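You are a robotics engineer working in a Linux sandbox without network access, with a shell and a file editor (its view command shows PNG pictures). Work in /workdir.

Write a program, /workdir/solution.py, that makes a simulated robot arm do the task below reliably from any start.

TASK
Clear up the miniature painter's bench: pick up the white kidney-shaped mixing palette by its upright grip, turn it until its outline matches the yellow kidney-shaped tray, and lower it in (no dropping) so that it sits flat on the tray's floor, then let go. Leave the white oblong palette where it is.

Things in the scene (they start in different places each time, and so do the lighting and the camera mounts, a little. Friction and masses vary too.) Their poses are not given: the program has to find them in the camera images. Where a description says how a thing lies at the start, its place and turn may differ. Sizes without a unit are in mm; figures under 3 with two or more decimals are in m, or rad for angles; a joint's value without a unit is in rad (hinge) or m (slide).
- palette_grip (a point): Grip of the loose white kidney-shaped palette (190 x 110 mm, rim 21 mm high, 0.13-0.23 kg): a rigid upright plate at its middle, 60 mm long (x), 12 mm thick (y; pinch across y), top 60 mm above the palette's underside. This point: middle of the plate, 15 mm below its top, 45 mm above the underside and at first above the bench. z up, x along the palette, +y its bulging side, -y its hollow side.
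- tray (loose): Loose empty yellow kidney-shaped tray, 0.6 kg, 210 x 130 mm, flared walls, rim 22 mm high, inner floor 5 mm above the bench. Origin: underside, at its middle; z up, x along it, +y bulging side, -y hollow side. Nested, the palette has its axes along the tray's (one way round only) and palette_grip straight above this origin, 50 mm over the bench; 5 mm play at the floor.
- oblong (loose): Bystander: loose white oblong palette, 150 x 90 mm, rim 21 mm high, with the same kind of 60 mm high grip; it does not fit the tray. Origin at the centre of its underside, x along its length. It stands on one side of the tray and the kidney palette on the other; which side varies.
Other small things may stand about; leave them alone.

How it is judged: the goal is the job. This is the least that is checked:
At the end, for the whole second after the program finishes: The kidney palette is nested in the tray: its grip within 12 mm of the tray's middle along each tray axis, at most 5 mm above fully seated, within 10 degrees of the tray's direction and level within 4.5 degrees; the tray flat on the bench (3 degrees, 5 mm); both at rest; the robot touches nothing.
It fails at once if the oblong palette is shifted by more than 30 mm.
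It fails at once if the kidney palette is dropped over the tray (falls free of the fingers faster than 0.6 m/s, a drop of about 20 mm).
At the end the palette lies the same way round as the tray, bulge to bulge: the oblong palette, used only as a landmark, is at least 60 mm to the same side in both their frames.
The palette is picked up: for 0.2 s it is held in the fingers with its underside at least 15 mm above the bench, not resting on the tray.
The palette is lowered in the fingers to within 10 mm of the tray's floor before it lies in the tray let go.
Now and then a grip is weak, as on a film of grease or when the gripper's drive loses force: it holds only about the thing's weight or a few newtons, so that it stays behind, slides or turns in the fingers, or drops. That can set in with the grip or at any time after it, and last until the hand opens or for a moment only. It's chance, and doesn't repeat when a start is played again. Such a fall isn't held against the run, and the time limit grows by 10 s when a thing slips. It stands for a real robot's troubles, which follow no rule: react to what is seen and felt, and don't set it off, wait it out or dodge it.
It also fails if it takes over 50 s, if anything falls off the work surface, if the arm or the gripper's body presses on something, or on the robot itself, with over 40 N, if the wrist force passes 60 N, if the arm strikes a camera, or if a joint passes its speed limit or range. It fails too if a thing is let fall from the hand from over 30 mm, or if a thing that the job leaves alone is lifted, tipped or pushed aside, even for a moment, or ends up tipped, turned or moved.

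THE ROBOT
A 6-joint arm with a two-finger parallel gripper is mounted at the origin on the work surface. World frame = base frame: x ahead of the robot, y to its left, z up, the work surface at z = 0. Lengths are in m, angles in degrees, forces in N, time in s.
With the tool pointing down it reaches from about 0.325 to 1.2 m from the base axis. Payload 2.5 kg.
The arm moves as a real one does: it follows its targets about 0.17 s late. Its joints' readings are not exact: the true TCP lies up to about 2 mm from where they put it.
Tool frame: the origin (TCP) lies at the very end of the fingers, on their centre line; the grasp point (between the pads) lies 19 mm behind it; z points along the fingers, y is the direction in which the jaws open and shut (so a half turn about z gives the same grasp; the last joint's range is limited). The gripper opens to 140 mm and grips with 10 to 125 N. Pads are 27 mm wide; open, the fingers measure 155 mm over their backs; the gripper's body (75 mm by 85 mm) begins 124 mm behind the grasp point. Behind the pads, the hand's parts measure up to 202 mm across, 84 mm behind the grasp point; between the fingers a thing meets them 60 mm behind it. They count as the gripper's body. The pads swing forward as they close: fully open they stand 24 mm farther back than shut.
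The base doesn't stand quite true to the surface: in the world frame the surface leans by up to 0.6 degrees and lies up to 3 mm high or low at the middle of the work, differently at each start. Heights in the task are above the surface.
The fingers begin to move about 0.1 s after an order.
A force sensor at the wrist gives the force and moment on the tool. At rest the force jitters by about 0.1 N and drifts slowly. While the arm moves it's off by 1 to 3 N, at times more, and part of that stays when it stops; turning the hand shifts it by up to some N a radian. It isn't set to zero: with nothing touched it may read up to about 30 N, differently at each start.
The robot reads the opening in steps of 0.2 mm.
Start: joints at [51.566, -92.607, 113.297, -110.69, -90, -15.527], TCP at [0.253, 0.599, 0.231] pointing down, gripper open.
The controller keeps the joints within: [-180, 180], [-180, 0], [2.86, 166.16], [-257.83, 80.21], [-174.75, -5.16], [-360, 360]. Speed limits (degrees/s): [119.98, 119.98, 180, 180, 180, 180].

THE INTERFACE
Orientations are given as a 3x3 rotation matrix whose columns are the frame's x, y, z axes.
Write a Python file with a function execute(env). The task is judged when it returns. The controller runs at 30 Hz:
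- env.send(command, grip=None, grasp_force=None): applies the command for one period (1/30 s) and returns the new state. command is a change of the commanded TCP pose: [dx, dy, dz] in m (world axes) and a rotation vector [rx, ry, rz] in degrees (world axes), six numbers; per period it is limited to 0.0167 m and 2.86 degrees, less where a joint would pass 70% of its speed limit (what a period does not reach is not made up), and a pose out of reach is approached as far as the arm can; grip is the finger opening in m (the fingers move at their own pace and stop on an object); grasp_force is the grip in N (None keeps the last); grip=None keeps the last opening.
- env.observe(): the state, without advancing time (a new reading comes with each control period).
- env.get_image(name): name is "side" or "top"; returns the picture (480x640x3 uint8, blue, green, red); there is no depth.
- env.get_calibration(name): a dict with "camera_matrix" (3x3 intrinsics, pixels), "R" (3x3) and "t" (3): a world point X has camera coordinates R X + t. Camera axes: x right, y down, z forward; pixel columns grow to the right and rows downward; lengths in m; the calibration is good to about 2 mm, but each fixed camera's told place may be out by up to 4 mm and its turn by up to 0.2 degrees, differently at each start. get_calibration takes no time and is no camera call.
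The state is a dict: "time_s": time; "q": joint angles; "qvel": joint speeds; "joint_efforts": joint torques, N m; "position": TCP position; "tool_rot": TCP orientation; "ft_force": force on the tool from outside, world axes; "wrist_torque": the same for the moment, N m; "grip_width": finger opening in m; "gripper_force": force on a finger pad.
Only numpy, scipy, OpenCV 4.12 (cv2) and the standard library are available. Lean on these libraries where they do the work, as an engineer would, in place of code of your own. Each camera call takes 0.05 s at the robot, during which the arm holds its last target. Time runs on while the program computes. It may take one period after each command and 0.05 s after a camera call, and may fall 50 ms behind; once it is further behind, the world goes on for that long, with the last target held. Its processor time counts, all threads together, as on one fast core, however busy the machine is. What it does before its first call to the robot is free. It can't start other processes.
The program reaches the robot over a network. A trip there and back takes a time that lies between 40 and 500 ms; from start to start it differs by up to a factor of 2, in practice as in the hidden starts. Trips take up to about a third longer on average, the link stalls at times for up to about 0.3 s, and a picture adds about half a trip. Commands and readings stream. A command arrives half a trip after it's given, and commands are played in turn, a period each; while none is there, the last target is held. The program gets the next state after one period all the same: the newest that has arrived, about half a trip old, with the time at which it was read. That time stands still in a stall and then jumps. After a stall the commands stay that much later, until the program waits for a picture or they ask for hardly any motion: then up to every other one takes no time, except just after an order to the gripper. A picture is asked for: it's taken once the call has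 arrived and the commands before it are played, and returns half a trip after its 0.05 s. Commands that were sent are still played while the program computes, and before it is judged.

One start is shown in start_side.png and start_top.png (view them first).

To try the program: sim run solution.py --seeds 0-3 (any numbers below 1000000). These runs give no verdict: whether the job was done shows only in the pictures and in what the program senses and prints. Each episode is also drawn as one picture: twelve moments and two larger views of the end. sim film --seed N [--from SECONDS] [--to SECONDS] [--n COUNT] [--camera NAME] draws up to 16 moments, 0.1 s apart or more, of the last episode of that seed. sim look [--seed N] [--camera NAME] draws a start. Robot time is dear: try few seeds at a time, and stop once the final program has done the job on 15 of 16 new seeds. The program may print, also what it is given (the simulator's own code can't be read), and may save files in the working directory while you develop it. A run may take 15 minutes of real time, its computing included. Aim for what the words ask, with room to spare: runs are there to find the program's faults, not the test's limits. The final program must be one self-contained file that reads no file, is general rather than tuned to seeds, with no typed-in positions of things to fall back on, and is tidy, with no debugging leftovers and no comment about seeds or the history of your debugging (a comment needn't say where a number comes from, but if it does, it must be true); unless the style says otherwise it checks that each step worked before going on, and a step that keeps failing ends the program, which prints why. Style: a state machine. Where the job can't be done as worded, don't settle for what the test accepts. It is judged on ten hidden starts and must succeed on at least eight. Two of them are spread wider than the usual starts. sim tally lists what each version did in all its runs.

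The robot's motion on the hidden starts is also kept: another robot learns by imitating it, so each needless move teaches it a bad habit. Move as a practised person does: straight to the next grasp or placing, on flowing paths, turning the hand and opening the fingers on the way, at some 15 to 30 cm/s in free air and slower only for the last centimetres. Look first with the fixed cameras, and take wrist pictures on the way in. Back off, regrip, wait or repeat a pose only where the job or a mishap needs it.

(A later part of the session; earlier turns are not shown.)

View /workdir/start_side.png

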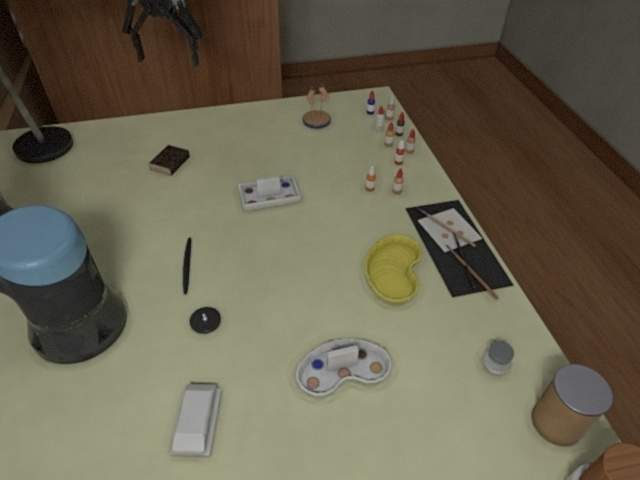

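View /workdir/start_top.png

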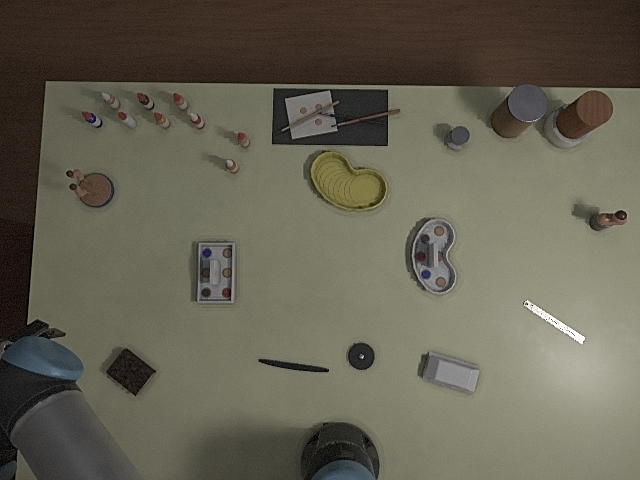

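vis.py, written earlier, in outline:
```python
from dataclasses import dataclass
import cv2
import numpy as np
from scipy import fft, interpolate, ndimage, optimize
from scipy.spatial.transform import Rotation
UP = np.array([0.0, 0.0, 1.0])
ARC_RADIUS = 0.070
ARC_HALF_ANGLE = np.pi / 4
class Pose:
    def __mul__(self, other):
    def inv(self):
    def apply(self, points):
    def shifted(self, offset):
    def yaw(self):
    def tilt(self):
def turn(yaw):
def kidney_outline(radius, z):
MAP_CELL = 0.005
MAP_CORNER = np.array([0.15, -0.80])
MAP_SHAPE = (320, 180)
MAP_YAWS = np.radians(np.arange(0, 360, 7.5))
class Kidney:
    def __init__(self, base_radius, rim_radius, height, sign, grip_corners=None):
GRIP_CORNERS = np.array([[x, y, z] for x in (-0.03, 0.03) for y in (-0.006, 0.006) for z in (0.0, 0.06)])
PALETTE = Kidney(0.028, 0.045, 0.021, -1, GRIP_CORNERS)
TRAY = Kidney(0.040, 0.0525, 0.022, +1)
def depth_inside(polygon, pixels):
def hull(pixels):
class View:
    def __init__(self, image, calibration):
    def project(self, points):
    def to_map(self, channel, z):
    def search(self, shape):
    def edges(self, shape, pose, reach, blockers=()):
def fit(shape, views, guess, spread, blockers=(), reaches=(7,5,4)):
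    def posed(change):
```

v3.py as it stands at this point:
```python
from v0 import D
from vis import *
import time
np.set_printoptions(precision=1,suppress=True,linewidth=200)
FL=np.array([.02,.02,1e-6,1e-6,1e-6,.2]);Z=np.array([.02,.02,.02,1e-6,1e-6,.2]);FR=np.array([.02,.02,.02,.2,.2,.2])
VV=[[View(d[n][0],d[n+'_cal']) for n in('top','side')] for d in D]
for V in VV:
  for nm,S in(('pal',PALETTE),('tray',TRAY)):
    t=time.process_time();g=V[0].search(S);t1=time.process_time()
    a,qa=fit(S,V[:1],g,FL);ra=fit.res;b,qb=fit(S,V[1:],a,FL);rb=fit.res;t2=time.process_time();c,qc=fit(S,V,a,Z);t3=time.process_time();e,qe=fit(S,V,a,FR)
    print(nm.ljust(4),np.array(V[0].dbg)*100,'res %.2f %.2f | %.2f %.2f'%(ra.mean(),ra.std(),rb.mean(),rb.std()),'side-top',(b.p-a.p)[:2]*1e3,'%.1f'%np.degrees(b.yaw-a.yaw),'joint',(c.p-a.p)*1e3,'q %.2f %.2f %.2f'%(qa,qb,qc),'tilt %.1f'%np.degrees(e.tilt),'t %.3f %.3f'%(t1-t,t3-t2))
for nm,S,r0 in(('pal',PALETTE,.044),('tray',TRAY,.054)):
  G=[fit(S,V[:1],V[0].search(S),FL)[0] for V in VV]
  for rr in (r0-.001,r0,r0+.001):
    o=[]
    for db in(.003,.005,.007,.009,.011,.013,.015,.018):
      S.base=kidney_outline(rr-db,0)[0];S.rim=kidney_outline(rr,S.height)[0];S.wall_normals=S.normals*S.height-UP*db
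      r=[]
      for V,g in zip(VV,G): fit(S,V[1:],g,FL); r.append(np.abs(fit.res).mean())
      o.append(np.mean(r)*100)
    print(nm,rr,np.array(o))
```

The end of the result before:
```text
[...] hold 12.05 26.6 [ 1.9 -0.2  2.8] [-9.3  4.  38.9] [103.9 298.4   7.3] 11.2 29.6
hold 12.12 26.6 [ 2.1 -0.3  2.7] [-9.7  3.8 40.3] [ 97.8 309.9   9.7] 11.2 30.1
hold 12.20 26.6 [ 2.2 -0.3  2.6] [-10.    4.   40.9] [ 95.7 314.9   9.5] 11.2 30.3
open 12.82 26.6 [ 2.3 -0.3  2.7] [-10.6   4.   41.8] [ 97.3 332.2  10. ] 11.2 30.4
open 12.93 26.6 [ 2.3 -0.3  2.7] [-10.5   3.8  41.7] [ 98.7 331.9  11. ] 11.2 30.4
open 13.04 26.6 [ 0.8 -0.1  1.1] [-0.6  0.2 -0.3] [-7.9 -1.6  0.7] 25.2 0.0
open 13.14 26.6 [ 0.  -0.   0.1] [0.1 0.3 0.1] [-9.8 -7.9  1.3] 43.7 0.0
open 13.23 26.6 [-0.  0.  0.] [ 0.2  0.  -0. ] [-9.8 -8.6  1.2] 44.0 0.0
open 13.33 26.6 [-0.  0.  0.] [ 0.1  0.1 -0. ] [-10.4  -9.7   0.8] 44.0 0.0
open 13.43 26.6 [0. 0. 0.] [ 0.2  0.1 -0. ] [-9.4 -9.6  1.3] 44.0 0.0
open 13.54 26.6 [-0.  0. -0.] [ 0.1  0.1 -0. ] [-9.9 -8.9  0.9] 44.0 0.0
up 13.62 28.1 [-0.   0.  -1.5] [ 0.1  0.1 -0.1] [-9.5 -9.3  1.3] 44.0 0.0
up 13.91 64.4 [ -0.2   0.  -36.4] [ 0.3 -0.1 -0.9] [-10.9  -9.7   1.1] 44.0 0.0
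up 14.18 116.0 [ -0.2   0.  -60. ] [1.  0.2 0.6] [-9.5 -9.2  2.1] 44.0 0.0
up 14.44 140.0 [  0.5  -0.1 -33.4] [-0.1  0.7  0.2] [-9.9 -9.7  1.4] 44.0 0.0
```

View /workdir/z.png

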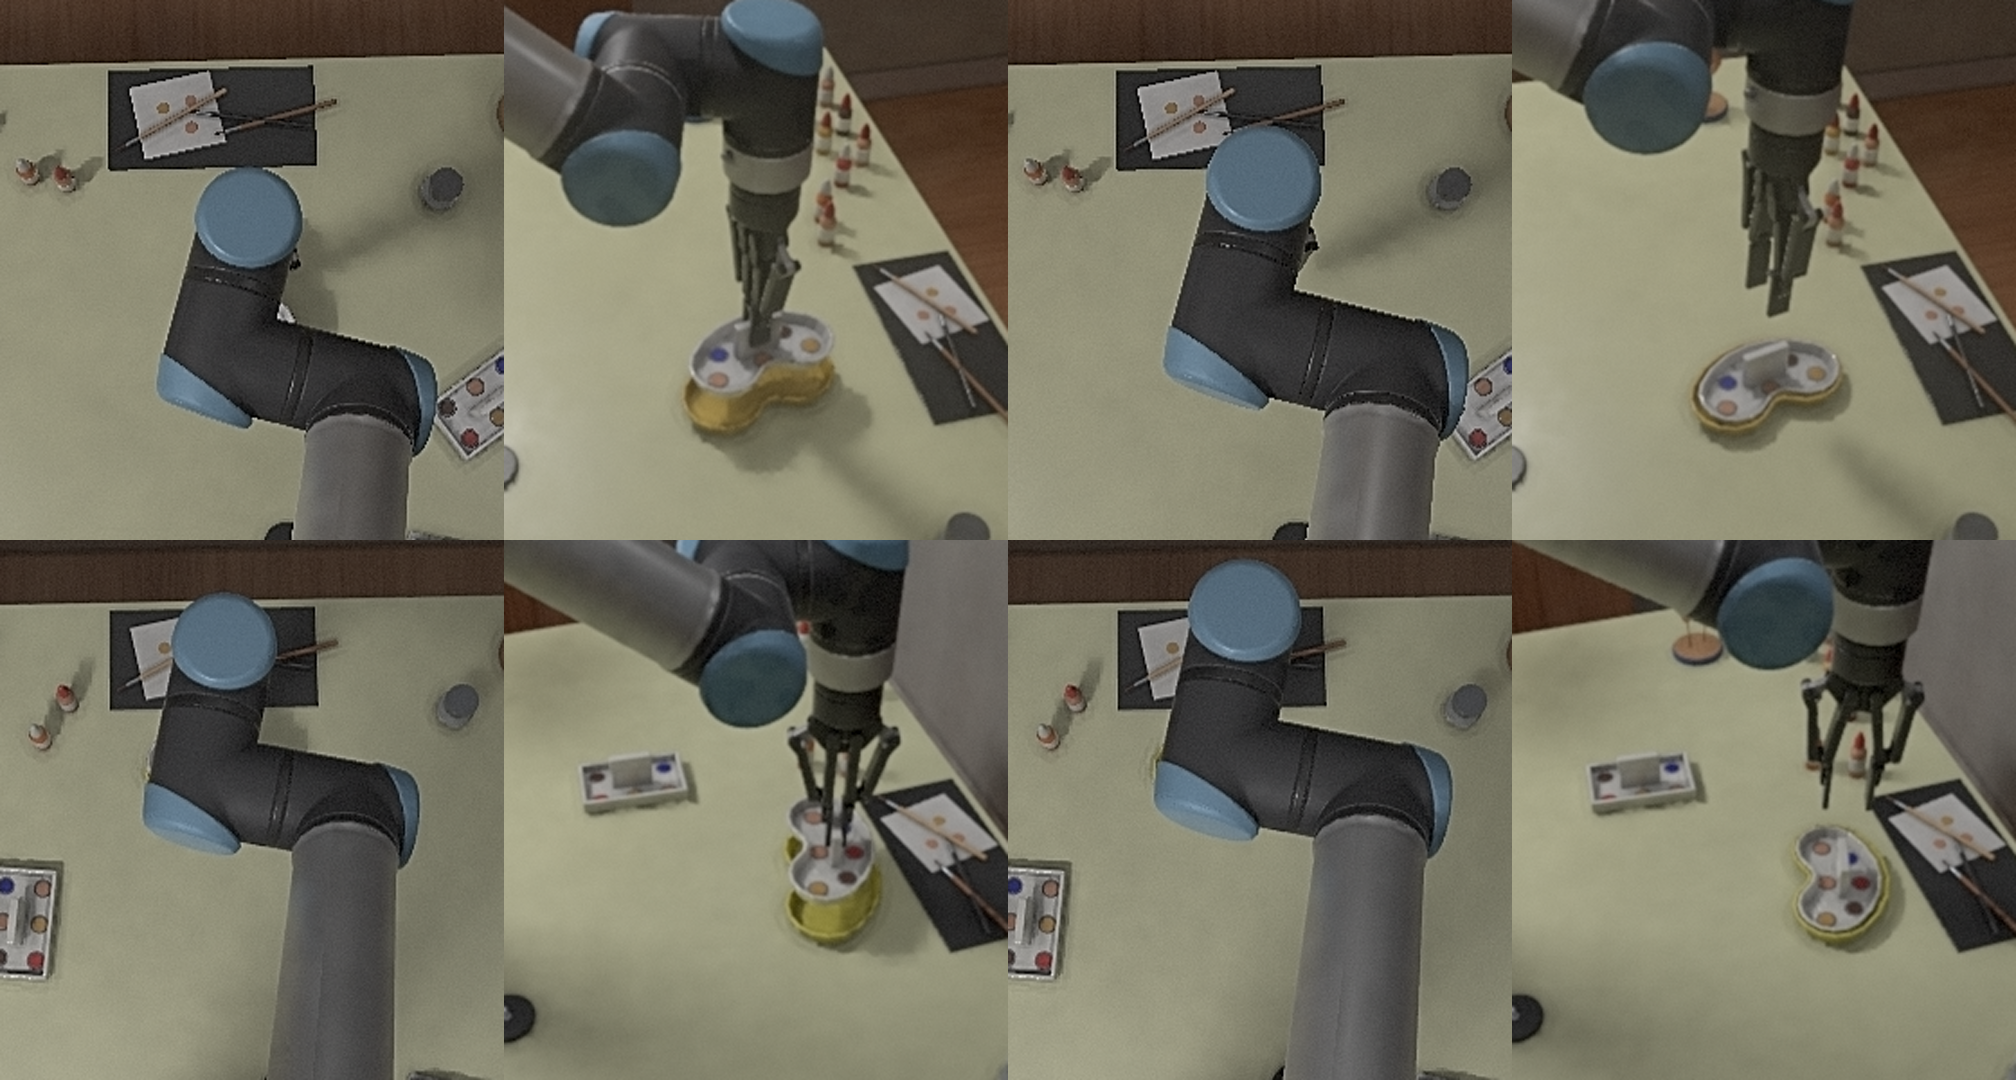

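```bash
cd /workdir; cat > v5.py <<'E'
from vis import *
import pickle,glob
np.set_printoptions(precision=1,suppress=True,linewidth=200)
FL=np.array([.02,.02,1e-6,1e-6,1e-6,.2])
HAND=np.array([[sx*x,sy*y,z] for x,y,z in((.014,.016,0),(.02,.03,-.07),(.03,.065,-.13),(.04,.065,-.2)) for sx in(-1,1) for sy in(-1,1)])
tiles=[]
for f in sorted(glob.glob('data/e_*')):
    d=pickle.load(open(f,'rb'));W=lambda k,j:View(d[k][0][j],d['cal'][('top','side')[j]])
    t=W('start',0);a=fit(TRAY,[t],t.search(TRAY),FL)[0];tray=fit(TRAY,[W('start',1)],a,FL)[0]
    for k in('hover','down','end'):
        s=d[k][1];h=Pose(s['position'],Rotation.from_matrix(s['tool_rot']));v=W(k,1)
        g=tray.shifted(UP*(.06 if k=='hover' else .005));B=[h.apply(HAND)]
        for sp in([.02,.02,1e-6,.1,.1,.2],[.02,.02,.02,1e-6,1e-6,.2],FL):
            p,q=fit(PALETTE,[v],g,np.array(sp),B)
            print(k,(p.p-g.p)*1e3,(p.r*g.r.inv()).as_rotvec(degrees=True),'%.2f %.2f %.2f'%(q,fit.res.mean(),fit.res.std()),len(fit.res))
        if k=='hover':
            t2,q=fit(TRAY,[v],tray,FL,B+[p.apply(np.r_[PALETTE.rim,PALETTE.base])]);print(' tray',(t2.p-tray.p)*1e3,np.degrees(t2.yaw-tray.yaw),q,len(fit.res))
        cx,cy=v.project(p.p[None]+.01*UP)[0];z=5;M=np.array([[z,0,300-z*cx],[0,z,260-z*cy]]);im=cv2.warpAffine(v.image,M,(600,520),flags=2)
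        for pts,col in((v.project(p.apply(PALETTE.rim)),(0,0,255)),(v.edges(PALETTE,p,4,B)[1],(0,255,0)),(v.project(B[0]),(255,0,0))):
            for u in pts: cv2.circle(im,tuple(np.rint(M@np.r_[u,1]).astype(int).tolist()),2,col,-1)
        tiles.append(im)
    for j in(0,1):
        v=W('start',j);im=v.image.astype(float);m=((im[...,2]>1.8*im[...,1])&(im[...,2]>60)).astype(np.uint8)
        n,l,st,c=cv2.connectedComponentsWithStats(m)
    if 'V0' not in globals(): V0=[W('start',0),W('start',1)]
cv2.imwrite('z.png',cv2.vconcat([cv2.hconcat(tiles[:3]),cv2.hconcat(tiles[3:]),cv2.hconcat([cv2.resize(V0[0].image[125:185,190:280],None,fx=10,fy=10,interpolation=2),cv2.resize(V0[1].image[145:205,335:425],None,fx=10,fy=10,interpolation=2)])]))
pickle.dump([v.matrix for v in V0],open('m.pkl','wb'))
E
python3 v5.py
```

View /workdir/z.png

```text
hover [ 1.   0.3 -0. ] [ 0.9  0.2 -0.5] 0.95 -0.03 0.50 84
hover [ 1.1  0.1 -0.3] [ 0.   0.  -0.7] 0.95 -0.12 0.49 84
hover [ 1.  -0.1 -0. ] [ 0.  -0.  -0.6] 0.95 -0.11 0.49 84
 tray [ 0.1 -0.1 -0. ] -0.40696238429430487 0.9491525423728814 59
down [ 3.1  0.5 -0. ] [-2.4  0.6  0.7] 1.00 0.05 0.35 83
down [  7.   12.2 -12.9] [-0.  -0.  -0.7] 1.00 0.02 0.30 83
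down [ 3.9  1.9 -0. ] [-0.  0.  0.] 1.00 0.32 0.35 83
end [ 3.4  0.4 -0. ] [-2.4 -0.   0.2] 1.00 0.04 0.36 96
end [  6.7  11.4 -12.2] [-0.  -0.  -0.6] 1.00 0.07 0.38 100
end [ 3.6  1.4 -0. ] [-0.   0.  -0.1] 0.95 0.40 0.38 100
hover [-5.9  3.  -0. ] [ 0.8 -0.   0.6] 1.00 -0.05 0.49 77
hover [-6.2  1.9  0.3] [0.  0.  0.4] 1.00 -0.07 0.51 77
hover [-6.1  2.1  0. ] [0.  0.  0.5] 1.00 -0.08 0.49 78
 tray [-0.2  1.2 -0. ] 1.7653560495092904 0.9795918367346939 49
down [-4.1 -1.3 -0. ] [-1.   3.8 -1.4] 0.91 0.29 0.50 76
down [  5.5  16.  -18.6] [ 0.   0.  -0.1] 1.00 0.03 0.29 76
down [-1.2  1.4 -0. ] [-0.   0.  -0.5] 0.96 0.33 0.41 76
end [-4.1 -1.  -0. ] [-0.8  3.5 -1.4] 0.92 0.22 0.49 101
end [  5.8  17.7 -20.8] [0.  0.  0.2] 1.00 0.02 0.28 102
end [-2.4  0.4 -0. ] [-0.  0.  0.] 1.00 0.60 0.32 102
```

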